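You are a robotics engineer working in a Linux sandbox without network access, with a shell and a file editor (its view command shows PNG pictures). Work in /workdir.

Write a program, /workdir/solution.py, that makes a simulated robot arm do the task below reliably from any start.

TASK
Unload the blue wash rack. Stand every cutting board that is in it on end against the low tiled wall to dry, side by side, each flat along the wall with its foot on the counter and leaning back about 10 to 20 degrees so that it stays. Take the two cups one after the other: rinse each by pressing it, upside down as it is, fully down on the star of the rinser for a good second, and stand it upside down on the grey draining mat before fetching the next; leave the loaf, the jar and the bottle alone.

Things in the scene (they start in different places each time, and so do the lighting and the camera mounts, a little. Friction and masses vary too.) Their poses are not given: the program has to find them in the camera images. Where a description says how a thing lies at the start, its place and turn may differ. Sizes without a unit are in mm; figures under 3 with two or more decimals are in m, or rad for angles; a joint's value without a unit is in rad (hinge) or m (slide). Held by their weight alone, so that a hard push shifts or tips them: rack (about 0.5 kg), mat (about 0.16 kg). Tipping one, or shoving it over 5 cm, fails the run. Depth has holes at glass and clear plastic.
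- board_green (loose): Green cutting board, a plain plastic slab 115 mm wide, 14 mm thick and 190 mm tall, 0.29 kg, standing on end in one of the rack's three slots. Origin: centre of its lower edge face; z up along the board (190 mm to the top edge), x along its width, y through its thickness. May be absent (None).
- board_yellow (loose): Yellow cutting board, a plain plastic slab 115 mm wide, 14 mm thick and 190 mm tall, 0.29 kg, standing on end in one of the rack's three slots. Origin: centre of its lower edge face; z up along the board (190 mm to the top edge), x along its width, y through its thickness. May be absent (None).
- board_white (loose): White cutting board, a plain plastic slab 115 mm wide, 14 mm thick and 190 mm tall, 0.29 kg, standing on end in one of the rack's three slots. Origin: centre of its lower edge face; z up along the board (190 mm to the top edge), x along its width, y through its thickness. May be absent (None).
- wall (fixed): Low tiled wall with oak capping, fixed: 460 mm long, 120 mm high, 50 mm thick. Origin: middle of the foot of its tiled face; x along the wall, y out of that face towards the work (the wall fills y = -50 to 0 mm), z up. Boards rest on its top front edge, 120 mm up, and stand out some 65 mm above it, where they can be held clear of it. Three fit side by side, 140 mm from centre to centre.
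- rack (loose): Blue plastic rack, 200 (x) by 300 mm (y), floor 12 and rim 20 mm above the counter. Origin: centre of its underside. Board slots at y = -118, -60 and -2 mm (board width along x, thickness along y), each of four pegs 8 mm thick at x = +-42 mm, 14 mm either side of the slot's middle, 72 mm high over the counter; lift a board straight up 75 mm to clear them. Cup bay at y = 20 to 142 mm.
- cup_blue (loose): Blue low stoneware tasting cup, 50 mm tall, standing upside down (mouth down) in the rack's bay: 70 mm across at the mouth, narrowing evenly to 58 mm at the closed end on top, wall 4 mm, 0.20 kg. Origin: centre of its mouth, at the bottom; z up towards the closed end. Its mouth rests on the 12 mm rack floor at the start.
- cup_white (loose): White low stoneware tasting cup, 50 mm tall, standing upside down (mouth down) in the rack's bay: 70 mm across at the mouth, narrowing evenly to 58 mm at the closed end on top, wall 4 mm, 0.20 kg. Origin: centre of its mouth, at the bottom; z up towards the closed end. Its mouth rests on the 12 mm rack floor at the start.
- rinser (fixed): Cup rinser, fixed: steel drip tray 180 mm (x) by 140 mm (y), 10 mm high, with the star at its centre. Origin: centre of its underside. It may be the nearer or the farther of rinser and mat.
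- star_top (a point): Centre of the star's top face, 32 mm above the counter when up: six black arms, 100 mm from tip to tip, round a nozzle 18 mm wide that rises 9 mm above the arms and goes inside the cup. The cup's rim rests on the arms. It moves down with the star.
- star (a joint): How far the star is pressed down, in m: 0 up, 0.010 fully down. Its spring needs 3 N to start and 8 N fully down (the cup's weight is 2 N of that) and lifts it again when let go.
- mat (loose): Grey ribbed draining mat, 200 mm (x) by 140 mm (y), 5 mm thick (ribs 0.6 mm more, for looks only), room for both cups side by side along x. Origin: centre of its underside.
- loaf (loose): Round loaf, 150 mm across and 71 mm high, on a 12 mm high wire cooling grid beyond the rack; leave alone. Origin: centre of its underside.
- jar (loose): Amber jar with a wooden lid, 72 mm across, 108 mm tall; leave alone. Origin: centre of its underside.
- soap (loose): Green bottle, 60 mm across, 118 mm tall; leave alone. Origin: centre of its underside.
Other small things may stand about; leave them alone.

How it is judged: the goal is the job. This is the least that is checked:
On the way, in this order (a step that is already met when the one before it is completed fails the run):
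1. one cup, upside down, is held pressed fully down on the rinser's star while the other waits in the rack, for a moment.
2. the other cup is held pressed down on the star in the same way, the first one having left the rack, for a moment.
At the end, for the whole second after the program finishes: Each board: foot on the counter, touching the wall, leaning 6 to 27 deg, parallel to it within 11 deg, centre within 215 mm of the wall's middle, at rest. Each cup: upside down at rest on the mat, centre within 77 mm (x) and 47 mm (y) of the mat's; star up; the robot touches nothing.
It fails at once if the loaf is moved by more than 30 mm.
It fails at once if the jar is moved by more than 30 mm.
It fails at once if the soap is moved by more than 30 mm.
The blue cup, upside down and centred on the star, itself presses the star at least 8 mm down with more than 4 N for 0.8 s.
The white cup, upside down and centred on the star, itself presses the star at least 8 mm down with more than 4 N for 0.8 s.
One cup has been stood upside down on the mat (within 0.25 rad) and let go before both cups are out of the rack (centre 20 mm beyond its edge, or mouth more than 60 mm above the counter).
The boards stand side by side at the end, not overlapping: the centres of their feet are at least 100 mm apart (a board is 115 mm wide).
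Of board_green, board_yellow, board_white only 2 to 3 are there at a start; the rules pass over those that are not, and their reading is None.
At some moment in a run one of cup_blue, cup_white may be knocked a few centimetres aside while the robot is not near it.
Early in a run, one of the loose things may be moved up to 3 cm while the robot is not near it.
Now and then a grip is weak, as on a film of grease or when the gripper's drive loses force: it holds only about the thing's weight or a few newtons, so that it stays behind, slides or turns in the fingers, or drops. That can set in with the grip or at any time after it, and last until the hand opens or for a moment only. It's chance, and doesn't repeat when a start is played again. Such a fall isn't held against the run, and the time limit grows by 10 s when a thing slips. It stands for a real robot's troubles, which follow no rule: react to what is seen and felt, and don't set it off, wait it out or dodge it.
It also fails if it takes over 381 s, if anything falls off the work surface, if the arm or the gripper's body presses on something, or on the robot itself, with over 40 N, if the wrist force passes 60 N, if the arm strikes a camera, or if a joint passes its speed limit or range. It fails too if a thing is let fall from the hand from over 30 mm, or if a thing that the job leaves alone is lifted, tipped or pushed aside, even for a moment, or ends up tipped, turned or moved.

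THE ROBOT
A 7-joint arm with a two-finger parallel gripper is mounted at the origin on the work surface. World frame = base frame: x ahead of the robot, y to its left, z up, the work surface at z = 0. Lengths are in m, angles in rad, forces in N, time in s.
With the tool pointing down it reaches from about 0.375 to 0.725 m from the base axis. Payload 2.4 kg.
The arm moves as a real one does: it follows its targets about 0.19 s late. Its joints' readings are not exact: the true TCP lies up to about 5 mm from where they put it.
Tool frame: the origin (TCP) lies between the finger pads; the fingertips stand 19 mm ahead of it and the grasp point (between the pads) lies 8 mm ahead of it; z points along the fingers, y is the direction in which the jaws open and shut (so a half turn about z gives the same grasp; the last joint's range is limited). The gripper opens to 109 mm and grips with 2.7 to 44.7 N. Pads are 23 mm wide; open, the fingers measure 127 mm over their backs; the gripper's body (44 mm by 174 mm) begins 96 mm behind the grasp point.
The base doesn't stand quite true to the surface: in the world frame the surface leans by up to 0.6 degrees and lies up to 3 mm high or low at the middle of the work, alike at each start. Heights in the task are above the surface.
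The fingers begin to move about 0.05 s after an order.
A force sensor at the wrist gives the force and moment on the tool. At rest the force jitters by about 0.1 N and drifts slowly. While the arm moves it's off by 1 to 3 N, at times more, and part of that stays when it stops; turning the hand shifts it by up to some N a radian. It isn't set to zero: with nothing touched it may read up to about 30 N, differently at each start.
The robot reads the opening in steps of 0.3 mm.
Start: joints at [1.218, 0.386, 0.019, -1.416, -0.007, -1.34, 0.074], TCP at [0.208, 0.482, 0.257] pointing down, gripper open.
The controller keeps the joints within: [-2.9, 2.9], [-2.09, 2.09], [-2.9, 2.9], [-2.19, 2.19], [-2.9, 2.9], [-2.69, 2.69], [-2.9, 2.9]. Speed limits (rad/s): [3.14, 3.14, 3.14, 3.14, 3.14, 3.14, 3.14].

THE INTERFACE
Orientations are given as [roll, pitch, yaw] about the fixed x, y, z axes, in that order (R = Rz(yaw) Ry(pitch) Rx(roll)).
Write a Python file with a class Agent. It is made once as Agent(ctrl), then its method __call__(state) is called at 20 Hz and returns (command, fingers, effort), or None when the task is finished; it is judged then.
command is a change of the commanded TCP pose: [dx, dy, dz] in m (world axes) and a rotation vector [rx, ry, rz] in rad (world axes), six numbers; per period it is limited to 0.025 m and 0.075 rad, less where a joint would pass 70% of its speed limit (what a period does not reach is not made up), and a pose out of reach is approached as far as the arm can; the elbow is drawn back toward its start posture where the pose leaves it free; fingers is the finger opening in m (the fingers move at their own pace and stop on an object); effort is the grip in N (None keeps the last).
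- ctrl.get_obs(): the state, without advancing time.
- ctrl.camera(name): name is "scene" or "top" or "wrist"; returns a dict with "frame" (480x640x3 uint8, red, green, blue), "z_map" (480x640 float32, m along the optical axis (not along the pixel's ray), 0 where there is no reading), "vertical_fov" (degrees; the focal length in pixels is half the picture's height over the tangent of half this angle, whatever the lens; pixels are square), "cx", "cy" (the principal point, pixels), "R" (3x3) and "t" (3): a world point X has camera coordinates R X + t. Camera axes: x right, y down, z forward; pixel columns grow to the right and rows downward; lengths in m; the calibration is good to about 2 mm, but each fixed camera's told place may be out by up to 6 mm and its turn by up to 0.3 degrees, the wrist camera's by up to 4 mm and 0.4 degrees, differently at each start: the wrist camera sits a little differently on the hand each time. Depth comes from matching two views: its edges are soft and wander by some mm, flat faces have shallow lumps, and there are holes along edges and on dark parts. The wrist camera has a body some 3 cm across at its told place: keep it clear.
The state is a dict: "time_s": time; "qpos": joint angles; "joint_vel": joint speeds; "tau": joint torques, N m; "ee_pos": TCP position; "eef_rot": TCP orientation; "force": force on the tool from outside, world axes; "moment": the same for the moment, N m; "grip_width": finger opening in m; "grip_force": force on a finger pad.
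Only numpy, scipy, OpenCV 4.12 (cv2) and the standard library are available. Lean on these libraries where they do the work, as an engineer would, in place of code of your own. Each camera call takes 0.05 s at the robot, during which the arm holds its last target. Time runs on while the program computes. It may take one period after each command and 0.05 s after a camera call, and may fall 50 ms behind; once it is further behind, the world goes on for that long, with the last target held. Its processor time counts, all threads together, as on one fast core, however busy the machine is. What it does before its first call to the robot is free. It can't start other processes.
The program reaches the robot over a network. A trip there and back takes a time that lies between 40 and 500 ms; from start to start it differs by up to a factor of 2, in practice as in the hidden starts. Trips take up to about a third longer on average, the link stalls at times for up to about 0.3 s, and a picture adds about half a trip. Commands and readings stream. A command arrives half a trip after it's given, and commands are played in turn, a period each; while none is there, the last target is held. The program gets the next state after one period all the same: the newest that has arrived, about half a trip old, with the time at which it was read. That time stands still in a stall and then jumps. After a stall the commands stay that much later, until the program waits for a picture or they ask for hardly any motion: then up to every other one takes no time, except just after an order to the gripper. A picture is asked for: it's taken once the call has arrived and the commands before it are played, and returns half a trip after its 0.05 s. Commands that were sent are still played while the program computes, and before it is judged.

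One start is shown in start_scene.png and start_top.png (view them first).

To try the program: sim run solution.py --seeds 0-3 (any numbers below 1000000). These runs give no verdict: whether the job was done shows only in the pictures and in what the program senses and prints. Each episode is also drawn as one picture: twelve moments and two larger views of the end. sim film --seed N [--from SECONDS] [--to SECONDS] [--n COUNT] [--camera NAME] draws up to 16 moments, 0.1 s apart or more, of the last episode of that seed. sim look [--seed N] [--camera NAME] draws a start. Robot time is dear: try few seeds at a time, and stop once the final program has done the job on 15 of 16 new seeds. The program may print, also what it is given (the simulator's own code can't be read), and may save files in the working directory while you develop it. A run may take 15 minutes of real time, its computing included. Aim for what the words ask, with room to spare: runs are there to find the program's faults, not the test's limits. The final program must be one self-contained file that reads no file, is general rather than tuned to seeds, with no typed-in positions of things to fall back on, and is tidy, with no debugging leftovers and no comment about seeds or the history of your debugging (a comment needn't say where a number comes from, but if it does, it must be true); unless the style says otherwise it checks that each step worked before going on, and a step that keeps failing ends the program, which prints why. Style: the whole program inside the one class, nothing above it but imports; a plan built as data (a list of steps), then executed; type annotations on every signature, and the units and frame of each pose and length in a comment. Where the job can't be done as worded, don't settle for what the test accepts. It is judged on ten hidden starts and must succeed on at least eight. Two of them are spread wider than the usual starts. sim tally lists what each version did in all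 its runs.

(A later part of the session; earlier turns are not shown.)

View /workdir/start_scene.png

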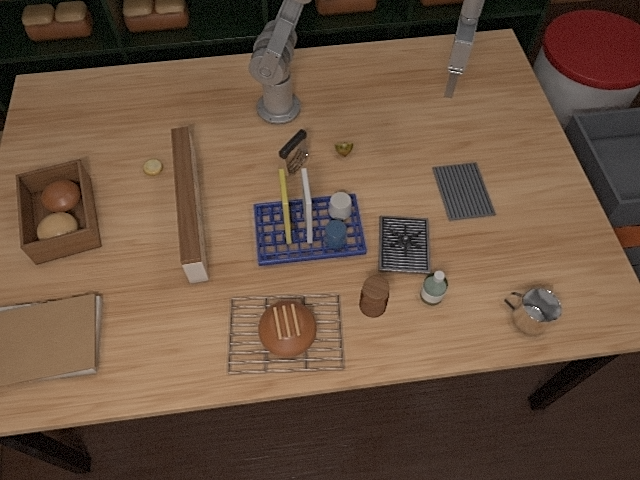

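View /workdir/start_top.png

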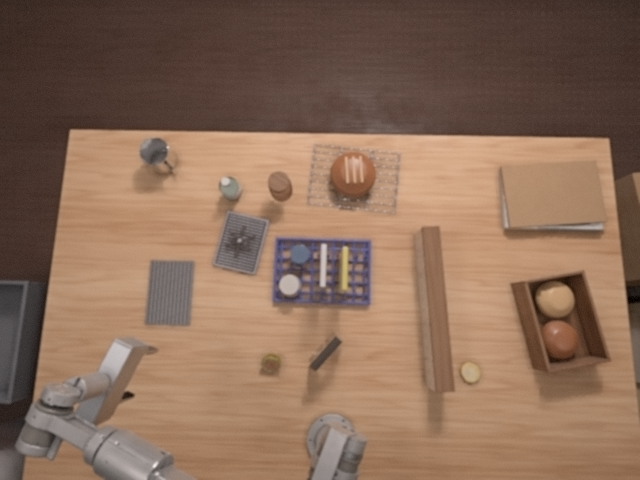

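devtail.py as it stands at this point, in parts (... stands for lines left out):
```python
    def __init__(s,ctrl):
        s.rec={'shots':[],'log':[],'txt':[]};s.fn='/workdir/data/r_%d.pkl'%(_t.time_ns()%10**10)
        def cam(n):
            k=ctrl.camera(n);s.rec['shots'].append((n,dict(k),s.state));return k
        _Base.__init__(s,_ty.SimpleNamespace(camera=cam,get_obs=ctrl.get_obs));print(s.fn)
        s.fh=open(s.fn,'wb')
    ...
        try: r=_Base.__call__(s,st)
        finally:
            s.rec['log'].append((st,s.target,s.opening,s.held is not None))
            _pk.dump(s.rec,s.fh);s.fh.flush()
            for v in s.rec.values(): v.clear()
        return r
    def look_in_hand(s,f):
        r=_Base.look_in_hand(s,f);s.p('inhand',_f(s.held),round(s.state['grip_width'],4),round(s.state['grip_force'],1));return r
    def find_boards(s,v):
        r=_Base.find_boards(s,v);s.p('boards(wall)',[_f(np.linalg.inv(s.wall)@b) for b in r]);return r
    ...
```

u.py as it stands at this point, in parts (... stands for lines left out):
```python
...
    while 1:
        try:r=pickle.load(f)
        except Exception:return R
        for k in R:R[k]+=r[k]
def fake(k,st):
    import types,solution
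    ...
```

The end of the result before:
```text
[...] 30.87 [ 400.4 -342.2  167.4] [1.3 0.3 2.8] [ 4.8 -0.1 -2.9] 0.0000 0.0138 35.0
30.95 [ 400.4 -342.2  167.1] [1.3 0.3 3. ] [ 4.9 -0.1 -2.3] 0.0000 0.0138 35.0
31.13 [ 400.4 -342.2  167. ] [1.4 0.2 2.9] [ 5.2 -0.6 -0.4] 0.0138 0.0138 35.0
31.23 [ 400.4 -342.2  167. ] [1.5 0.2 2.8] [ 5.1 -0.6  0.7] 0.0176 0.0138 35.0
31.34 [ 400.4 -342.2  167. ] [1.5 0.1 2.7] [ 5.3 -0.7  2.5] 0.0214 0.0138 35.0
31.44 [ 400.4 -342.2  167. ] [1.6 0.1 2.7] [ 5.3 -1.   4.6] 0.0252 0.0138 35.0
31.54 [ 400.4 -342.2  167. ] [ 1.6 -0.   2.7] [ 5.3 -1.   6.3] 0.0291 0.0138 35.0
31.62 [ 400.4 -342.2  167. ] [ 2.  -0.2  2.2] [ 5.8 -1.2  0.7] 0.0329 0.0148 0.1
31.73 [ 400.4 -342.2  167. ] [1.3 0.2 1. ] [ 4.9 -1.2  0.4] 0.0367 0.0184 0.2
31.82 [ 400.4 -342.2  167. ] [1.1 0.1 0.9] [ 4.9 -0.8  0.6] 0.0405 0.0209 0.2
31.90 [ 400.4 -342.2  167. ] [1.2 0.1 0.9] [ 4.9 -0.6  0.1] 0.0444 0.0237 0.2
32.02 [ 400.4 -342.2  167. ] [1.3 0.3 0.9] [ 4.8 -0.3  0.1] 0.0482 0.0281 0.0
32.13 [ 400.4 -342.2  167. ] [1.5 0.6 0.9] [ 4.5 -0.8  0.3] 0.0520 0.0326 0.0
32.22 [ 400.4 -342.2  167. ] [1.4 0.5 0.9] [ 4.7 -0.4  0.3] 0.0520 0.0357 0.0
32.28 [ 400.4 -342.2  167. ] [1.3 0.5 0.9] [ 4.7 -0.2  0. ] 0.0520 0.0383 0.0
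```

```bash
cd /workdir; cp solution.py v1.py; python3 - <<'E'
s=open('solution.py').read()
def cut(a,b,new):
    global s
    i=s.index(a);j=s.index(b,i);s=s[:i]+new+s[j:]
def rep(a,b):
    global s
    assert s.count(a)==1,a
    s=s.replace(a,b)
cut('    TRAVEL_Z =','\n    # Things','''    HIGH = 0.30  # m, world z of the TCP at which the empty hand clears everything
    LOW = 0.17  # m, world z of the TCP at which it clears all but the boards
    GRIP = 22.0  # N
''')
cut('        self.wall = None','        self.script =','''        self.rest_force = self.state["force"]  # reading when last at rest in free space (N, world)
        self.mount = None  # TCP pose (m, wrist camera frame)
        self.plane = None  # the counter near the hand: z = plane . (x, y, 1) (m, world)
        self.wall = None  # pose (m, world)
        self.mat = None  # pose (m, world)
        self.rack = None  # x, y of its middle (m, world)
        self.star = None  # centre of the star's top face (m, world)
        self.scene_shift = None  # x, y (m, world) from scene camera to wrist camera readings
        self.room = {}  # wall place -> free counter in front of the wall there (m)
        self.boards = []  # poses (m, world) of the boards known to wait in the rack
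        self.board_count = 0
        self.cups = {}  # colour -> x, y (m, world) where last known
        self.drained = set()  # colours of the cups that were stood on the mat
        self.views = {}  # subject -> the latest wrist view of it
''')
rep('''(x, y, 1) (m, world)

    class Blob''','''(x, y, 1) (m, world)
        tcp: np.ndarray  # TCP pose when the picture was taken (m, world)

    class Blob''')
cut('        plan = [self.Step','        plan.append(self.Step("check that both','''        plan = [self.Step("survey the counter", [self.survey]),
                self.Step("measure the rinser", [self.measure_star]),
                self.Step("measure the wall", [self.measure_wall])]
        for number, place in enumerate(self.WALL_PLACES, 1):
            plan.append(self.Step(f"stand board {number} against the wall", [
                partial(action, place) for action in (self.fetch_board, self.lean_board, self.check_board)]))
        plan.append(self.Step("check that only the cups are left in the rack", [self.check_rack]))
        for colour in ("blue", "white"):
            plan.append(self.Step(f"rinse the {colour} cup and stand it on the mat", [
                partial(action, colour) for action in (self.fetch_cup, self.rinse_cup, self.drain_cup)]))
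''')
rep("view = yield from self.look_over(self.apply(self.wall, [0.0, 0.15, 0.0])[:2])","view = yield from self.look_over(self.apply(self.wall, [0.0, 0.15, 0.0])[:2], self.HIGH)")
cut('    def measure_star','    def leaning','''    def measure_star(self) -> Action:
        """Find the star in a wrist view; it also ties the scene camera to the wrist camera."""
        in_scene = self.find_star(self.look("scene"))
        self.views["star"] = yield from self.look_over(self.star[:2], self.HIGH)
        star = self.find_star(self.views["star"])
        self.require(star is not None, "cannot see the star")
        self.star = star
        self.scene_shift = np.zeros(2) if in_scene is None else (star - in_scene)[:2]

    def measure_rack(self) -> Action:
        """Find the cups, and the boards that are not yet at the wall, nearest to it first."""
        view = yield from self.look_over(self.rack - [0.04, 0.03], self.HIGH)
        self.note_cups(view)
        boards = [(self.into(self.wall, self.apply(board, [0.0, 0.0, self.WALL[2]]))[1], board)
                  for board in self.find_boards(view)]
        self.boards = [board for gap, board in sorted(boards, key=lambda pair: pair[0]) if gap > 0.03]

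    def check_rack(self) -> Action:
        """See that no board is left."""
        yield from self.measure_rack()
        self.require(not self.boards, "a board is still in the rack")

    def note_cups(self, view: View) -> dict:
        """Colour -> pose (m, world) of the cups standing in a wrist view; their places are remembered."""
        cups = self.find_cups(view)
        self.cups.update({colour: cup[:2, 3] for colour, cup in cups.items()})
        return cups

    # ------------------------------------------------------------------ board steps

    def fetch_board(self, place: float) -> Action:
        """Grip the next board, meant for `place` (m, wall frame x), and lift it half out of its slot."""
        stood = self.WALL_PLACES.index(place)
        if not self.boards:
            yield from self.measure_rack()
            self.board_count = max(self.board_count, stood + len(self.boards))
        if not self.boards:
            self.require(stood >= max(self.board_count, 2), "a board is missing, or lies where it cannot be gripped")
            return True
        (board, *others), self.boards = self.boards, []  # after a failure the rack is measured afresh

        # The hand is tilted in the board's plane as far as reach demands.
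        lift = self.pose([0.0, 0.0, self.PEG_HEIGHT + 0.02])  # m, world
        for tilt in np.radians(np.arange(0, 40, 5)):
            grasp = self.pose([0.0, 0.0, self.BOARD[2] - self.BOARD_BITE + self.TIP], np.pi, -tilt)  # m, board frame
            if all(self.reachable(lift @ pose @ grasp) for pose in (board, self.leaning(place))):
                break
        self.opening = 0.052
        yield from self.move(board @ self.pose([0.0, 0.0, self.BOARD_BITE + 0.03]) @ grasp)
        seen = [pose for pose in self.find_boards((yield from self.glance()))
                if self.distance(pose @ grasp, board @ grasp) < 0.025]
        self.require(seen, "the board is no longer where it was")
        board = seen[0]
        self.opening = 0.038
        yield from self.approach(board @ grasp, self.BOARD_BITE)
        yield from self.grip(np.linalg.inv(grasp), 0.009, 0.020)

        # Set it upright about the middle of its slot while drawing it up.
        pivot = np.array([0.0, 0.0, 0.03])  # m, board frame
        upright = self.pose(self.apply(board, pivot) - pivot, yaw=self.yaw_of(board))  # m, world
        yield from self.carry(self.pose([0.0, 0.0, 0.04]) @ upright, 0.07)
        yield from self.look_in_hand(self.board_surface)
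        if self.distance(self.held, np.linalg.inv(grasp)) > 0.008:
            yield from self.carry(self.pose([0.0, 0.0, 0.002]) @ upright, 0.04)
            yield from self.release(0.038)
            raise self.StepFailed("the board slid in the fingers")
        self.boards = others

    def lean_board(self, place: float) -> Action:
        """Carry the held board to `place` (m, wall frame x), set its foot down and let it lean."""
        others, self.boards = self.boards, []  # after a failure the rack is measured afresh
        goal = self.leaning(place)  # board pose (m, world)
        clear = self.PEG_HEIGHT + 0.022  # m, height of the foot on the way
        yield from self.rise(goal[2, 3] + clear - (self.target @ self.held)[2, 3], 0.1)
        yield from self.wait(0.1)
        yield from self.carry(self.pose([0.0, 0.0, clear]) @ goal, 0.2)
        yield from self.carry(self.pose([0.0, 0.0, 0.025]) @ goal, 0.1)
        yield from self.look_in_hand(self.board_surface)
        yield from self.set_down(goal)
        yield from self.release(0.052)
        yield from self.move(self.pose(0.085 * goal[:3, 2]) @ self.target, 0.11)
        self.boards = others

    def check_board(self, place: float) -> Action:
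        """See that a board leans on the wall at `place` (m, wall frame x)."""
        for board in self.find_boards((yield from self.glance())):
            local = np.linalg.inv(self.wall) @ board  # m, wall frame
            lean, turn = np.degrees([np.arcsin(-local[1, 2]), self.yaw_of(local)])
            if abs(local[0, 3] - place) < 0.03 and 8 < lean < 24 and abs(turn) < 8:
                return
        self.boards = []
        raise self.StepFailed("the board does not lean where it was put")

''')
cut('    def fetch_cup','    def on_mat','''    def fetch_cup(self, colour: str) -> Action:
        """Grip the cup wherever it stands and lift it a little."""
        for level in (self.LOW, self.HIGH, self.LOW):
            view = yield from self.look_over(self.cups.get(colour, self.rack + 0.08 * self.wall[:2, 1]), level)
            cup = self.note_cups(view).get(colour)  # m, world
            if cup is not None and level == self.LOW:
                break
            self.require(cup is not None or level == self.LOW, f"the {colour} cup does not stand upside down in view")
        self.require(cup is not None, f"lost sight of the {colour} cup")
        self.views["cup"] = view
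        grasp = self.cup_grasp(view, cup)  # m, cup frame
        self.opening = 0.084
        yield from self.approach(cup @ grasp, self.CUP_BITE + 0.01)
        yield from self.grip(np.linalg.inv(grasp), 0.052, 0.074)
        yield from self.rise(0.018, 0.05)
        yield from self.look_in_hand(self.cup_surface)
        if self.distance(self.held, np.linalg.inv(grasp)) > 0.008:
            yield from self.carry(self.pose([0.0, 0.0, 0.002]) @ cup, 0.03)
            yield from self.release(0.084)
            raise self.StepFailed("the cup slid in the fingers")

    def rinse_cup(self, colour: str) -> Action:
        """Press the held cup down on the star until the star bottoms, and keep it there."""
        goal = yield from self.bring_cup(colour, self.star)  # cup pose (m, world)
        enough, width = self.rest_force[2] + self.PRESS_FORCE, self.state["grip_width"]
        yield from self.carry(self.pose([0.0, 0.0, 0.001 - self.STAR_TRAVEL]) @ goal, 0.035)
        pressed = yield from self.push(enough, 0.009)
        start = self.state["time_s"]
        while pressed and self.state["time_s"] < start + self.RINSE_TIME:
            yield from self.wait(self.PERIOD)
            pressed = self.state["force"][2] > enough - 1.5
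        # The cup is a cone, so the fingers spread if they slide down it.
        if not pressed or self.state["grip_width"] > width + 0.003:
            yield from self.release(0.09)
            raise self.StepFailed("the cup did not hold the star fully down")
        yield from self.carry(self.pose([0.0, 0.0, 0.018]) @ goal, 0.06)

    def drain_cup(self, colour: str) -> Action:
        """Stand the held cup on a free part of the mat."""
        self.refresh_mat(colour)
        goal = yield from self.bring_cup(colour, self.mat_spot(colour))  # cup pose (m, world)
        yield from self.set_down(goal)
        yield from self.release(0.088)
        yield from self.rise(self.LOW - self.target[2, 3], 0.15)
        cup = self.note_cups((yield from self.glance())).get(colour)
        self.require(cup is not None and self.on_mat(cup), "the cup does not stand on the mat")
        self.drained.add(colour)

    def tidy_mat(self) -> Action:
        """See that both cups still stand well on the mat, and put back one that was knocked aside."""
        view = yield from self.look_over(self.mat[:2, 3], self.HIGH)
        mat, cups = self.find_mat(view), self.note_cups(view)
        self.mat = self.mat if mat is None else mat
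        for colour in sorted(self.drained):
            if colour not in cups or not self.on_mat(cups[colour]):
                yield from self.fetch_cup(colour)
                yield from self.drain_cup(colour)

    def refresh_mat(self, colour: str) -> None:
        """With this cup in the hand, see in the scene camera where the mat and the other cup are now."""
        view = self.look("scene")
        mat = self.find_mat(view)
        if mat is not None:
            self.mat = self.pose([*self.scene_shift, 0.0]) @ mat
        self.mat[2, 3] = self.views["star"].plane @ [*self.mat[:2, 3], 1.0]
        ends = [blob.centre + self.scene_shift for blob in self.blobs(view, abs(view.height - 0.055) < 0.012)
                if 0.045 < blob.width and blob.length < 0.085]  # x, y (m, world)
        for other in self.drained - {colour}:
            for end in ends:
                if 0.012 < np.linalg.norm(end - self.cups[other]) < 0.08:
                    self.cups[other] = end

''')
cut('''            view = self.look("scene")
            tops''','            score += 5','')
rep('''        yield from self.move(self.pose([0.0, 0.0, level - cup[2, 3]]) @ self.target, speed=0.08, settle=False)
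        yield from self.wait(0.15)
''','''        yield from self.rise(level - cup[2, 3], 0.1)
''')
rep('''@ goal, 0.16)
        finally:
            self.cups[colour] = self.tcp()[:2, 3]
        self.look_in_hand(self.cup_surface)
''','''@ goal, 0.22)
            yield from self.look_in_hand(self.cup_surface)
        finally:
            self.cups[colour] = self.tcp()[:2, 3]
''')
cut('    def path(','    def reachable','''    def path(self, goal: np.ndarray, speed: float) -> list:
        """TCP poses (m, world), one a period, that ease along a line to `goal` at a mean `speed` (m/s)."""
        shift = goal[:3, 3] - self.target[:3, 3]
        turn = Rotation.from_matrix(goal[:3, :3] @ self.target[:3, :3].T).as_rotvec()
        length, angle = np.linalg.norm(shift), np.linalg.norm(turn)
        seconds = max(length / speed, 2.3 * np.sqrt(length), angle / 0.8, 1.3 * np.sqrt(angle))
        poses = []
        for share in np.linspace(0.0, 1.0, int(seconds / self.PERIOD) + 2)[1:]:
            eased = share * share * (3 - 2 * share)
            pose = self.pose(self.target[:3, 3] + eased * shift)
            pose[:3, :3] = Rotation.from_rotvec(eased * turn).as_matrix() @ self.target[:3, :3]
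            poses.append(pose)
        return poses

    def move(self, goal: np.ndarray, speed: float = 0.3) -> Action:
        """Order the TCP to `goal` (m, world) at a mean `speed` (m/s); back off if it meets something."""
        start = self.target
        limit = np.linalg.norm(self.state["force"] - self.rest_force) + 18.0  # N
        for pose in self.path(goal, speed):
            yield from self.command(pose)
            if np.linalg.norm(self.state["force"] - self.rest_force) > limit:
                back = self.tcp()  # m, world
                back[:3, 3] += np.clip(start[:3, 3] - back[:3, 3], -0.01, 0.01)
                for retreat in self.path(back, 0.3):
                    yield from self.command(retreat)
                yield from self.settle()
                raise self.StepFailed("the hand ran into something")

    def rise(self, height: float, speed: float) -> Action:
        """Move straight up by `height` (m, world), if that is positive, at a mean `speed` (m/s)."""
        if height > 0.001:
            yield from self.move(self.pose([0.0, 0.0, height]) @ self.target, speed)

    def approach(self, goal: np.ndarray, depth: float) -> Action:
        """Come down to the TCP pose `goal` (m, world), lined up with it for the last `depth` (m)."""
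        offset = np.linalg.inv(goal) @ self.target  # m, frame of the goal
        if np.linalg.norm((goal - self.target)[:2, 3]) > 0.003 or offset[0, 0] < 0.997:
            yield from self.move(self.pose([0.0, 0.0, depth + 0.018]) @ goal)
        yield from self.move(goal, 0.08)

    def carry(self, goal: np.ndarray, speed: float) -> Action:
        """Move the held thing to the pose `goal` (m, world) at a mean `speed` (m/s)."""
        yield from self.move(goal @ np.linalg.inv(self.held), speed)

    def push(self, force: float, depth: float) -> Action:
        """Creep down by `depth` (m) at most; return whether the upward force reading reached `force` (N)."""
        step = 0.003 * self.PERIOD  # m
        for shift in [step] * round(depth / step) + [0.0] * round(self.LAG / self.PERIOD):
            if self.state["force"][2] > force:
                return True
            yield from self.command(self.pose([0.0, 0.0, -shift]) @ self.target)
        return False

    def set_down(self, goal: np.ndarray) -> Action:
        """Lower the held thing from rest above the pose `goal` (m, world) until its weight is borne."""
        yield from self.carry(self.pose([0.0, 0.0, 0.0005]) @ goal, 0.035)
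        self.require((yield from self.push(self.rest_force[2] + 2.5, 0.012)), "felt nothing under it")

    def grip(self, held: np.ndarray, least: float, most: float) -> Action:
        """Close on a thing at pose `held` (m, tool frame) that is between `least` and `most` wide (m)."""
        yield from self.ramp_fingers(least)
        self.opening = 0.0
        start = self.state["time_s"]
        while self.state["time_s"] < start + 1.5 * self.LAG:
            if self.state["grip_force"] > self.GRIP / 2 and self.state["grip_width"] < most:
                break
            yield from self.wait(self.PERIOD)
        width = self.state["grip_width"]
        if not least < width < most:
            yield from self.release(max(most, width) + 0.015)
            raise self.StepFailed(f"the fingers closed to {width * 1000:.0f} mm, not on the thing")
        self.held, self.empty_below = held, least

    def release(self, opening: float) -> Action:
        """Open the fingers gently to `opening` (m)."""
        self.held = None
        self.opening = self.state["grip_width"]
        yield from self.ramp_fingers(min(opening, self.OPEN))

    def ramp_fingers(self, opening: float) -> Action:
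        """Bring the commanded finger opening to `opening` (m) by 3 mm a period."""
        for value in np.linspace(self.opening, opening, 2 + int(abs(opening - self.opening) / 0.003))[1:]:
            self.opening = float(value)
            yield from self.command(self.target)

''')
cut('    def look_over','    def blobs','''    # ------------------------------------------------------------------ vision

    def look_over(self, spot: np.ndarray, level: float) -> Action:
        """Take the empty hand to `spot` (x, y) at z = `level` (m, world) and return the wrist view."""
        goal = self.pose([*spot, level], roll=np.pi)  # m, world
        while not self.reachable(goal):
            goal[:2, 3] *= 0.99
        climb = level - 0.05 - self.target[2, 3]  # m
        while climb > 0 and not self.reachable(self.pose([0.0, 0.0, climb]) @ self.target):
            climb -= 0.005
        yield from self.rise(climb, 0.2)
        self.opening = self.OPEN
        yield from self.move(goal)
        view = yield from self.glance(refit=level == self.HIGH)
        self.plane = view.plane
        return view

    def glance(self, refit: bool = False) -> Action:
        """Let the arm arrive and return the wrist view; `refit` the counter's plane in it if asked."""
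        yield from self.wait(0.25)
        view = self.look("wrist", None if refit else self.plane)
        if self.distance(view.tcp, self.target) > 0.008:
            yield from self.settle()
            if self.distance(self.tcp(), self.target) > 0.005:
                self.target = self.tcp()  # the controller has dropped part of a command
        self.rest_force = self.state["force"]
        return view

    def look_in_hand(self, surface: Callable) -> Action:
        """See how the held thing lies between the fingers."""
        view = yield from self.glance()
        points = self.into(view.tcp, view.xyz[::2, ::2].reshape(-1, 3))  # m, tool frame
        near = (abs(points[:, 1]) < self.state["grip_width"] / 2 + 0.004) & (points[:, 2] < 0.04)
        points = points[near & (surface(self.into(self.held, points)) < 0.012)]
        if len(points) > 50:
            # Flat pads let a thing turn about the tool's y axis only.
            self.held = self.fit(surface, self.held, points, np.zeros(3), (0.0, 1.0, 0.0))
        yield from self.wait(self.PERIOD)

    def look(self, camera: str, plane: Optional[np.ndarray] = None) -> View:
        """Take a picture. The counter's plane (see View) is fitted unless it is given."""
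        shot = self.ctrl.camera(camera)
        self.state = self.ctrl.get_obs()
        tcp, eye = self.tcp(), np.eye(4)  # poses of TCP and camera (m, world)
        eye[:3] = shot["R"].T @ np.c_[np.eye(3), -shot["t"]]
        depth = cv2.medianBlur(shot["z_map"], 3)  # m, camera frame
        window = np.ones((3, 3), np.uint8)
        depth[cv2.morphologyEx(depth, cv2.MORPH_GRADIENT, window) >= 0.025 * depth] = np.nan
        focal = depth.shape[0] / 2 / np.tan(np.radians(shot["vertical_fov"]) / 2)
        rows, columns = np.indices(depth.shape)
        rays = np.dstack([(columns - shot["cx"]) / focal, (rows - shot["cy"]) / focal, np.ones(depth.shape)])
        xyz = self.apply(eye, rays * depth[..., None])
        xyz[xyz[..., 0] < 0.05] = np.nan
        if camera == "wrist":
            self.mount = np.linalg.inv(eye) @ tcp if self.mount is None else self.mount
            tcp = eye @ self.mount
            x, y, z = np.moveaxis(self.into(tcp, xyz), -1, 0)  # m, tool frame
            fingers = (abs(x) < 0.02) & (abs(abs(y) - self.state["grip_width"] / 2 - 0.008) < 0.013)
            xyz[(fingers & (z < self.TIP + 0.01)) | (z < -0.055)] = np.nan
        if plane is None:
            sample = xyz[::6, ::6][abs(xyz[::6, ::6, 2]) < 0.025]
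            self.require(len(sample) > 200, "cannot see the counter")
            terms = np.c_[sample[:, :2], np.ones(len(sample))]
            plane = least_squares(lambda k: terms @ k - sample[:, 2], [0.0, 0.0, np.percentile(sample[:, 2], 35)],
                                  loss="cauchy", f_scale=0.001).x
        height = xyz[..., 2] - xyz[..., :2] @ plane[:2] - plane[2]
        return self.View(xyz, height, cv2.GaussianBlur(shot["frame"], (5, 5), 0), plane, tcp)

''')
rep('''        yield from self.wait(self.PERIOD)
        for camera in''','''        yield from self.wait(self.PERIOD)
        self.look("wrist")  # taken at rest, it gives the camera's place on the hand
        for camera in''')
cut('        hue, saturation, _ = cv2.split(cv2.cvtColor(view.rgb, cv2.COLOR_RGB2HSV))\n        blue = (hue > 85)','    def fit(','''        cups = {}
        for blob in self.blobs(view, level & (view.height > 0.04) & (view.height < 0.10), 1):
            if 0.042 < blob.width and blob.length < 0.068:
                end = np.array([*blob.centre, np.median(blob.points[:, 2])])  # m, world
                off_end = np.linalg.norm(view.xyz - end, axis=-1)  # m
                red, _, blue = view.rgb[off_end < 0.03].sum(axis=0)
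                points = view.xyz[off_end < 0.042]
                cup = self.fit(self.cup_surface, self.pose(end - [0.0, 0.0, self.CUP_TALL]), points, end,
                               (1.0, 1.0, 0.0))
                if blue > 0.72 * red and np.percentile(abs(self.cup_surface(self.into(cup, points))), 70) < 0.0025:
                    cups["blue" if blue > 1.02 * red else "white"] = cup
        return cups

''')
open('solution.py','w').write(s)
s=open('devtail.py').read()
rep("r=_Base.look_in_hand(s,f)","r=yield from _Base.look_in_hand(s,f)")
rep("s.rec['shots'].append((n,dict(k),s.state))","s.rec['shots'].append((n,dict(k,frame=cv2.imencode('.jpg',k['frame'])[1],z_map=(np.minimum(k['z_map'],6)*1e4).astype(np.uint16)),ctrl.get_obs()))")
rep("            _pk.dump(s.rec,s.fh);s.fh.flush()","            if s.fh.tell()>6e7: s.rec['shots'].clear()\n            _pk.dump(s.rec,s.fh);s.fh.flush()")
open('devtail.py','w').write(s)
s=open('u.py').read()
rep("        for k in R:","        for n,k,st in r['shots']:\n            if k['frame'].ndim<3:k['frame']=cv2.imdecode(k['frame'],1);k['z_map']=k['z_map'].astype(np.float32)/1e4\n        for k in R:")
open('u.py','w').write(s)
E
python3 - <<'E'
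from u import *
for sd in(3,4):
  for n,k,st in rec(sd)['shots']:
    if n=='wrist':
      a=fake(k,st);print(sd,round(st['time_s']),{c:T[:3,3] for c,T in a.find_cups(a.look(n)).items()})
E
```

```bash
cd /workdir; time bash go.sh 8-11; python3 show.py 8 9 10 11;  stat -c '%n %w %y' data/run{8,9,10,11}.pkl
```

```text
3 7 {'white': array([ 0.6535, -0.0447,  0.0199]), 'blue': array([ 0.5645, -0.0532,  0.019 ])}
3 10 {'white': array([ 0.6533, -0.0448,  0.0201]), 'blue': array([ 0.5648, -0.0529,  0.0191])}
3 13 {}
3 20 {}
3 22 {}
3 25 {}
3 27 {}
3 37 {}
3 40 {'white': array([ 0.6327, -0.035 ,  0.0199]), 'blue': array([ 0.5648, -0.0523,  0.0191])}
3 42 {'white': array([ 0.6328, -0.0351,  0.0199]), 'blue': array([ 0.5642, -0.0528,  0.019 ])}
3 49 {'white': array([ 0.6331, -0.0354,  0.0198]), 'blue': array([ 0.5649, -0.0523,  0.019 ])}
3 51 {'white': array([ 0.6325, -0.0352,  0.0198]), 'blue': array([ 0.5644, -0.0526,  0.019 ])}
3 54 {}
3 56 {}
3 64 {'blue': array([ 0.5644, -0.053 ,  0.0189])}
3 67 {'white': array([ 0.6328, -0.0353,  0.0198]), 'blue': array([ 0.5644, -0.0526,  0.0191])}
3 72 {}
3 75 {}
3 80 {'white': array([ 0.6327, -0.0351,  0.0198]), 'blue': array([ 0.5643, -0.0525,  0.0191])}
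3 82 {'white': array([ 0.6326, -0.0348,  0.0197]), 'blue': array([ 0.5643, -0.0529,  0.019 ])}
3 84 {'white': array([ 0.6329, -0.0349,  0.0198]), 'blue': array([ 0.5643, -0.0523,  0.019 ])}
3 86 {'white': array([ 0.6325, -0.0353,  0.0197]), 'blue': array([ 0.5641, -0.0525,  0.019 ])}
3 88 {'white': array([ 0.6323, -0.0355,  0.0198]), 'blue': array([ 0.5642, -0.0523,  0.019 ])}
4 6 {}
4 9 {}
4 11 {}
4 18 {}
4 20 {}
4 24 {}
4 26 {}
4 34 {}
4 38 {}
4 40 {}
4 46 {}
4 48 {}
4 53 {}
4 55 {}
4 63 {}
4 66 {}
4 69 {'blue': array([0.5662, 0.144 , 0.0127]), 'white': array([0.4714, 0.1377, 0.0115])}
4 76 {'blue': array([0.5669, 0.1445, 0.0128])}
4 78 {'blue': array([0.5667, 0.144 , 0.0127])}
4 84 {}
4 87 {}
4 94 {}
4 100 {}
4 103 {}
4 105 {'blue': array([0.5647, 0.1435, 0.0123]), 'white': array([0.4702, 0.1372, 0.0112])}
4 108 {'blue': array([0.5653, 0.1439, 0.013 ])}
4 113 {'blue': array([0.5658, 0.1413, 0.0281])}
4 118 {}
```

```text
seed 8: ran (108.62 s, 0.66 s of it while the program computed)
  peaks (forces smoothed over 0.04 s; joint_speed as a share of its limit): {'wrist_N': 17.72, 'joint_speed': 0.29}
  printed:
    /workdir/data/r_9157885182.pkl
    Done: the boards lean on the wall and both cups are rinsed and on the mat.
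seed 9: ran (84.37 s, 0.76 s of it while the program computed)
  peaks (forces smoothed over 0.04 s; joint_speed as a share of its limit): {'wrist_N': 15.14, 'joint_speed': 0.27}
  printed:
    /workdir/data/r_18267449.pkl
    Done: the boards lean on the wall and both cups are rinsed and on the mat.
seed 10: ran (124.22 s, 1.05 s of it while the program computed)
  peaks (forces smoothed over 0.04 s; joint_speed as a share of its limit): {'wrist_N': 47.34, 'joint_speed': 0.36}
  printed:
    /workdir/data/r_8773588804.pkl
    29.9 s, stand board 2 against the wall: it slipped out of the fingers
    39.3 s, stand board 2 against the wall: it slipped out of the fingers
    Done: the boards lean on the wall and both cups are rinsed and on the mat.
seed 11: ran (100.53 s, 0.92 s of it while the program computed)
  peaks (forces smoothed over 0.04 s; joint_speed as a share of its limit): {'wrist_N': 14.74, 'joint_speed': 0.36}
  printed:
    /workdir/data/r_96313627.pkl
    26.4 s, stand board 2 against the wall: it slipped out of the fingers
    Done: the boards lean on the wall and both cups are rinsed and on the mat.
seed 8 drawn, picture: /workdir/pics/film_25_8.png
seed 9 drawn, picture: /workdir/pics/film_25_9.png
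seed 10 drawn, picture: /workdir/pics/film_25_10.png
seed 11 drawn, picture: /workdir/pics/film_25_11.png
4 run
== 8
7.7 wall [ 470.6 -401.6    5.5] [ 0.  -0.6  2.5] [0.2598 0.15   0.1429]
9.8 cups(mat) {'white': '[ 211.9 -175.    16.7] [-0.5 -0.7 -3. ]', 'blue': '[ 117.6 -167.6   15.7] [-0.4 -0.7 -3. ]'}
9.8 boards(wall) ['[138.5 288.3  10.9] [-1.8  0.  -4.5]', '[137.3 238.9  11.3] [ 1.4 -0.  -4.6]', '[133.3 177.4  11.6] [-0.1 -0.  -4.3]']
11.9 boards(wall) ['[139.9 292.3  10.3] [-0.7  0.1 -4.5]', '[154.8 233.2  10.9] [-0.6  0.2 -4.4]', '[127.7 175.4  11.3] [-1.3 -0.1 -4.4]']
15.7 inhand [ -1.    0.1 168.1] [-180.    -0.2    0. ] 0.014 21.9
19.7 inhand [ -0.9   0.2 168.1] [-180.    -0.1    0. ] 0.014 21.9
22.3 push True 5.6 1.6 2.8
24.9 boards(wall) ['[-135.9   35.9   -0.4] [14.1  0.2  0.2]']
27.4 boards(wall) ['[148.1 291.7  10.7] [-0.7  0.2 -4.5]', '[133.7 233.6  11.1] [-1.1 -0.  -4.4]']
31.4 inhand [ -1.    0.3 168.2] [-180.    -0.2    0. ] 0.014 21.8
35.1 inhand [ -1.    0.2 168.3] [-180.    -0.2    0. ] 0.014 21.9
37.5 push True 5.4 1.3 2.1
40.1 boards(wall) ['[ 1.  33.9 -0.8] [12.9  0.1  0.4]']
42.6 boards(wall) ['[140.5 291.3  10.8] [-1.3 -0.  -4.6]']
46.2 inhand [-45.6   0.3 162. ] [180.  -15.1  -0. ] 0.014 21.8
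50.0 inhand [-46.1   0.3 162. ] [180.  -15.2  -0. ] 0.014 21.9
52.5 push True 5.3 1.5 2.1
55.1 boards(wall) ['[138.1  36.5  -0.4] [13.3  0.2  0.1]']
57.4 cups(mat) {'white': '[ 209.  -164.8   16.5] [-0.6 -1.  -3. ]', 'blue': '[ 117.7 -167.8   15.7] [-0.4 -0.5 -3. ]'}
57.4 boards(wall) []
59.5 cups(mat) {'white': '[ 210.1 -163.9   17.3] [-0.3 -0.7 -3. ]', 'blue': '[ 117.9 -166.6   16.5] [-0.3 -0.7 -3. ]'}
63.4 inhand [-0.5  0.7 43.4] [-180.     0.1    0. ] 0.062 21.7
66.7 inhand [-0.4  0.7 43.5] [-180.     0.2    0. ] 0.062 21.7
69.7 push True 5.8 1.2 12.5
74.7 inhand [-0.5  0.6 43.4] [-180.     0.1    0. ] 0.062 21.7
77.6 push True 4.8 1.1 2.4
79.9 cups(mat) {'blue': '[46.9 -0.9  4.5] [-0.2 -0.8 -3. ]'}
82.1 cups(mat) {'white': '[ 212.8 -168.5   13.8] [-0.4 -0.7 -3. ]'}
86.0 inhand [-0.9  0.6 43.4] [-180.    -0.2    0. ] 0.062 21.7
89.3 inhand [-0.9  0.6 43.4] [-180.    -0.1    0. ] 0.062 21.7
92.8 push True 6.1 1.3 11.7
98.4 inhand [-0.9  0.7 43.3] [-180.    0.    0.] 0.062 21.7
102.4 push True 6.3 2.6 4.2
104.7 cups(mat) {'blue': '[50.1 -1.9  4.3] [-0.1 -0.6 -2.9]', 'white': '[-45.   -0.5   3.1] [-0.1 -0.8 -2.9]'}
107.0 cups(mat) {'blue': '[48.2 -1.2  4.4] [-0.  -0.7 -2.9]', 'white': '[-45.5  -1.1   3.3] [ 0.3 -0.9 -2.9]'}
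== 9
6.6 wall [ 562.  -294.8    7.4] [ 0.  -0.9  2.4] [0.1704 0.1749 0.1796]
8.3 cups(mat) {'blue': '[  23.6 -179.4   16.4] [-0.2 -0.9 -6.5]', 'white': '[ -65.8 -151.6   14.6] [-0.1 -1.1 -6.5]'}
8.3 boards(wall) ['[-57.4 207.   11.2] [ 0.1 -0.   3.4]', '[-57.4 264.6  11. ] [-0.   0.   5.5]']
10.0 boards(wall) ['[-43.3 264.5  10.5] [-0.3  0.   3.9]', '[-56.1 202.9  10.9] [-1.4 -0.   3.3]']
13.1 inhand [ -1.6   3.1 168.3] [-180.    -0.1    0. ] 0.014 21.8
16.4 inhand [ -1.7   2.9 168.4] [-180.    -0.2    0. ] 0.014 22.0
18.7 push True 5.0 2.1 3.4
20.9 boards(wall) ['[-136.1   33.8   -1.2] [13.5  0.   0.6]']
22.9 boards(wall) ['[-59.6 261.1  10.7] [-1.1 -0.   2.9]']
26.1 inhand [ -1.5   3.  168.2] [-180.    -0.1    0. ] 0.014 21.8
29.6 inhand [ -1.6   2.9 168.5] [-180.    -0.1    0. ] 0.014 22.0
32.2 push True 5.7 2.6 2.2
34.4 boards(wall) ['[ 0.7 35.4 -1.3] [13.6  0.2 -0.2]']
36.5 cups(mat) {'blue': '[  24.1 -182.1   16.3] [-0.5 -1.1 -6.5]', 'white': '[ -77.7 -159.7   14.3] [-0.5 -1.1 -6.5]'}
36.5 boards(wall) []
37.4 cups(mat) {'blue': '[  23.7 -181.8   16.4] [-0.4 -1.  -6.5]', 'white': '[ -77.7 -159.6   14.4] [-0.5 -1.1 -6.5]'}
37.4 boards(wall) []
39.1 cups(mat) {'blue': '[  23.4 -181.4   16.2] [-0.1 -1.1 -6.5]', 'white': '[ -78.7 -157.7   14.2] [-0.1 -1.  -6.5]'}
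42.6 inhand [-1.6  3.5 43.7] [-180.    -0.3    0. ] 0.062 21.7
45.6 inhand [-1.6  3.5 43.7] [-180.    -0.3    0. ] 0.062 21.7
48.7 push True 6.0 1.9 11.3
53.2 inhand [-1.6  3.4 43.7] [-180.    -0.3    0. ] 0.062 21.7
56.1 push True 4.8 1.5 3.1
58.1 cups(mat) {'blue': '[47.8 -1.3  4.3] [-0.2 -1.  -6.1]'}
60.0 cups(mat) {'white': '[ -72.1 -151.3    9.6] [-0.1 -1.  -6.1]'}
63.4 inhand [-1.7  3.4 43.7] [-180.    -0.1    0. ] 0.0617 21.8
66.4 inhand [-1.7  3.6 43.9] [-180.    -0.1    0. ] 0.0617 21.8
69.9 push True 6.0 2.0 11.3
74.8 inhand [-1.8  3.6 43.8] [-180.    -0.2    0. ] 0.0617 21.8
78.8 push True 6.0 2.9 2.3
80.8 cups(mat) {'blue': '[48.8 -1.5  4.7] [-0.  -0.9 -5.7]', 'white': '[-44.1  -1.1   2.9] [ 0.  -1.  -5.7]'}
82.8 cups(mat) {'blue': '[47.3 -2.   4.8] [-0.2 -1.1 -5.7]', 'white': '[-44.2  -0.9   3. ] [-0.  -1.2 -5.7]'}
== 10
7.2 wall [ 465.8 -268.     1.6] [ 0.  -0.7 -3.2] [0.1008 0.0917 0.1112]
8.8 cups(mat) {'blue': '[  98.6 -392.8   15.1] [ 0.2 -0.7  3.7]', 'white': '[  13.  -392.6   13.9] [-0.3 -0.8  3.7]'}
8.8 boards(wall) ['[ 17.5 133.7  12. ] [ 0.4 -0.   8. ]', '[ 13.1 188.2  12.2] [-1.   0.   9.2]', '[ -4.7 243.6  12.2] [-1.  -0.1  7.8]']
10.7 boards(wall) ['[ 22.9 191.8  12.3] [-0.   0.1  8.1]', '[ 18.3 131.4  12.2] [-0.6  0.   7.8]', '[ -5.5 246.   12.3] [-0.2  0.2  7.8]']
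14.6 inhand [ -2.2  -1.4 168.1] [-180.    -0.2    0. ] 0.014 22.0
18.0 inhand [ -1.9  -1.3 168.2] [-180.    -0.1    0. ] 0.014 22.0
19.8 push True 3.5 -0.0 3.2
22.3 boards(wall) ['[-136.1   36.6    1.4] [14.2  0.   0.3]']
24.4 boards(wall) ['[ 13.8 192.2  12.2] [ 0.6 -0.   9.6]']
28.2 inhand [135.3  -0.5  73.6] [  0.   89.5 180. ] 0.013 20.1
32.1 cups(mat) {'blue': '[ 114.6 -400.    15.3] [-0.1 -0.8  3.7]', 'white': '[  13.4 -392.5   13.8] [-0.2 -0.7  3.7]'}
32.1 boards(wall) ['[ 14.5 195.8  12.3] [2.  0.  9.2]', '[ -5.3 247.4  12.2] [ 0.2 -0.1  7.7]']
33.8 boards(wall) ['[ 14.  192.   12.3] [ 0.3 -0.1  9.3]']
37.6 inhand [134.4   0.3  73. ] [  0.   89.6 180. ] 0.0133 17.9
41.5 cups(mat) {'blue': '[ 114.7 -400.5   15.3] [-0.1 -0.8  3.7]', 'white': '[  13.3 -392.5   13.9] [-0.2 -0.8  3.7]'}
41.5 boards(wall) ['[ 11.1 196.3  12.3] [2.5 0.  8.9]', '[ -4.6 246.9  12.2] [-0.  -0.1  8. ]']
43.3 boards(wall) ['[ 12.2 192.9  12.3] [ 0.8 -0.   9. ]', '[  2.4 248.1  12.2] [0.2 0.1 8.2]']
47.1 inhand [ -1.7  -1.3 168.5] [-180.    -0.2    0. ] 0.014 21.9
50.6 inhand [ -1.5  -1.2 168.5] [-180.    -0.2    0. ] 0.014 21.9
52.5 push True 3.6 -0.2 2.9
55.0 boards(wall) ['[ 1.1 37.2  1.8] [14.2  0.1  0.1]']
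57.2 boards(wall) ['[ -4.3 246.5  12.1] [-0.2 -0.1  8.1]']
60.7 inhand [ -1.5  -1.1 168.1] [-180.    -0.3    0. ] 0.014 22.0
64.5 inhand [ -1.2  -1.2 168.3] [-180.    -0.2    0. ] 0.014 22.0
66.3 push True 3.3 -0.3 2.8
68.8 boards(wall) ['[137.8  35.2   1.1] [13.3  0.   0.3]']
71.2 cups(mat) {'blue': '[ 114.9 -400.    15.3] [ 0.  -1.   3.7]', 'white': '[  13.4 -392.7   13.8] [-0.3 -0.7  3.7]'}
71.2 boards(wall) []
73.3 cups(mat) {'blue': '[ 114.6 -400.9   15.1] [ 0.2 -0.8  3.7]', 'white': '[  13.2 -392.6   13.7] [ 0.1 -0.7  3.7]'}
77.4 inhand [-1.2 -0.8 43.5] [179.8  -0.4  30. ] 0.0625 21.7
80.4 inhand [-1.3 -0.7 43.6] [179.8  -0.4  30. ] 0.0625 21.7
84.9 push True 5.8 1.3 11.1
90.0 inhand [-1.3 -0.8 43.6] [179.8  -0.4  30. ] 0.0625 21.7
92.6 push True 3.7 0.2 1.8
94.8 cups(mat) {'blue': '[47.3 -0.5  5.4] [ 0.1 -0.9  3.3]'}
97.3 cups(mat) {'white': '[  13.3 -395.3   11.1] [ 0.1 -0.8  3.3]'}
101.2 inhand [-0.8 -0.7 43.6] [-180.    -0.1    0. ] 0.0625 21.7
104.4 inhand [-0.8 -0.7 43.7] [-180.    -0.2    0. ] 0.0625 21.7
109.1 push True 6.0 1.4 11.1
114.5 inhand [-0.8 -0.6 43.7] [-180.    -0.2    0. ] 0.0625 21.7
118.2 push True 5.1 1.5 2.9
120.4 cups(mat) {'blue': '[47.1 -1.3  5.4] [ 0.2 -0.8  2.6]', 'white': '[-44.7  -0.3   4.1] [ 0.1 -0.9  2.6]'}
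122.6 cups(mat) {'blue': '[46.  -2.2  5.3] [ 0.  -0.5  2.6]', 'white': '[-45.   -0.1   4. ] [ 0.2 -0.8  2.6]'}
== 11
5.9 wall [ 570.4 -345.9    4.8] [-0.  -0.7 -4.4] [0.1403 0.138  0.1021]
7.3 cups(mat) {'blue': '[ 263.9 -417.6   13.7] [-0.7 -0.7  3.9]', 'white': '[ 173.4 -421.9   12.5] [-0.9 -0.5  3.9]'}
7.3 boards(wall) ['[ -1.1 284.   10.5] [-1.1 -0.  -0.5]', '[  3.8 170.1  11.3] [-0.3 -0.  -0.5]', '[  0.3 230.   10.9] [ 0.5 -0.  -0.5]']
8.9 boards(wall) ['[  4.4 170.   10.8] [-0.8  0.  -0.6]', '[ -0.9 286.6   9.8] [-0.5  0.1 -0.6]', '[ 15.8 228.   10.3] [-0.6  0.2 -0.9]']
12.0 inhand [ -0.9   2.7 168. ] [-180.    -0.1    0. ] 0.014 21.8
15.1 inhand [ -1.    2.5 168. ] [-180.    -0.2    0. ] 0.014 22.0
17.8 push True 5.6 2.4 3.4
20.0 boards(wall) ['[-136.5   35.7   -1.4] [13.2  0.1  0.3]']
22.0 boards(wall) ['[ 15.2 286.1  10.1] [-0.5  0.1 -0.9]', '[ -1.8 228.8  10.6] [-0.5  0.  -0.8]']
25.2 inhand [ -3.5  -5.3 167. ] [-180.     0.1    0. ] 0.013 22.0
27.7 cups(mat) {'blue': '[ 271.6 -417.8   13.7] [-0.8 -0.7  3.9]', 'white': '[ 200.9 -410.9   12.7] [-0.9 -0.9  3.9]'}
27.7 boards(wall) ['[ -0.3 284.6  10.5] [-0.9 -0.  -0.7]', '[ -2. 230.  11.] [ 0.4 -0.  -0.7]']
29.1 boards(wall) ['[ 13.1 286.6  10.2] [-0.4  0.1 -0.8]', '[ -1.9 224.1  10.7] [-1.3 -0.  -0.8]']
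32.2 inhand [ -0.7   2.6 168.1] [-180.    -0.1    0. ] 0.014 21.9
35.6 inhand [ -1.    2.5 168.3] [-180.    -0.2    0. ] 0.014 22.0
38.0 push True 5.3 2.3 2.7
40.1 boards(wall) ['[ 0.7 32.9 -2. ] [12.   0.1  0.2]']
42.1 boards(wall) ['[  0.8 283.2   9.7] [-0.3  0.   0.5]']
45.5 inhand [-57.8   2.8 158.1] [180.  -20.1  -0. ] 0.014 21.9
49.1 inhand [-58.    2.6 158.2] [180.  -20.1  -0. ] 0.014 21.9
52.1 push True 6.6 3.4 2.5
54.3 boards(wall) ['[135.3  33.2  -3. ] [11.7  0.1  0.2]']
56.4 cups(mat) {'blue': '[ 271.  -422.1   13.8] [-0.5 -0.8  3.9]', 'white': '[ 200.3 -415.6   12.7] [-1.  -0.5  3.9]'}
56.4 boards(wall) []
58.3 cups(mat) {'blue': '[ 270.8 -420.7   15. ] [-0.5 -0.7  3.9]', 'white': '[ 200.1 -414.2   13.9] [-0.4 -0.6  3.9]'}
61.6 inhand [-0.8  3.3 43.5] [-180.     0.1    0. ] 0.0627 21.7
63.9 inhand [-0.7  3.2 43.6] [-180.    -0.1    0. ] 0.0627 21.7
67.3 push True 5.1 1.1 10.5
71.8 inhand [-0.7  3.3 43.6] [-180.   -0.    0.] 0.0627 21.7
73.7 push True 1.3 -2.2 3.3
75.7 cups(mat) {'blue': '[47.3 -1.4  7.7] [-0.3 -0.8  3.6]'}
78.0 cups(mat) {'white': '[ 191.5 -410.5   15.7] [-0.5 -0.7  3.6]'}
81.4 inhand [-1.1  3.2 43.6] [-180.    -0.2    0. ] 0.0627 21.7
83.8 inhand [-0.9  3.2 43.6] [-180.    -0.1    0. ] 0.0627 21.7
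87.2 push True 5.2 1.2 12.0
92.5 inhand [-1.   3.3 43.6] [-180.    -0.2    0. ] 0.0627 21.7
95.2 push True 2.1 -0.9 3.1
97.1 cups(mat) {'blue': '[47.8 -2.4  7.7] [-0.3 -0.7  3.2]', 'white': '[-44.8  -1.2   6.5] [-0.4 -0.8  3.2]'}
99.1 cups(mat) {'blue': '[46.4 -3.   7.6] [-0.2 -0.3  3.2]', 'white': '[-45.   -2.2   6.3] [-0.5 -0.9  3.2]'}
data/run8.pkl 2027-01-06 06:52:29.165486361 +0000 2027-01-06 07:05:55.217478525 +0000
data/run9.pkl 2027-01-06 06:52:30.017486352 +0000 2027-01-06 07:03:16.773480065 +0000
data/run10.pkl 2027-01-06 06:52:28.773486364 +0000 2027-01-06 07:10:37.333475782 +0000
data/run11.pkl 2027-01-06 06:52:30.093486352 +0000 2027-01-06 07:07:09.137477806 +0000

real	18m29.651s
user	0m0.148s
sys	0m0.072s
```

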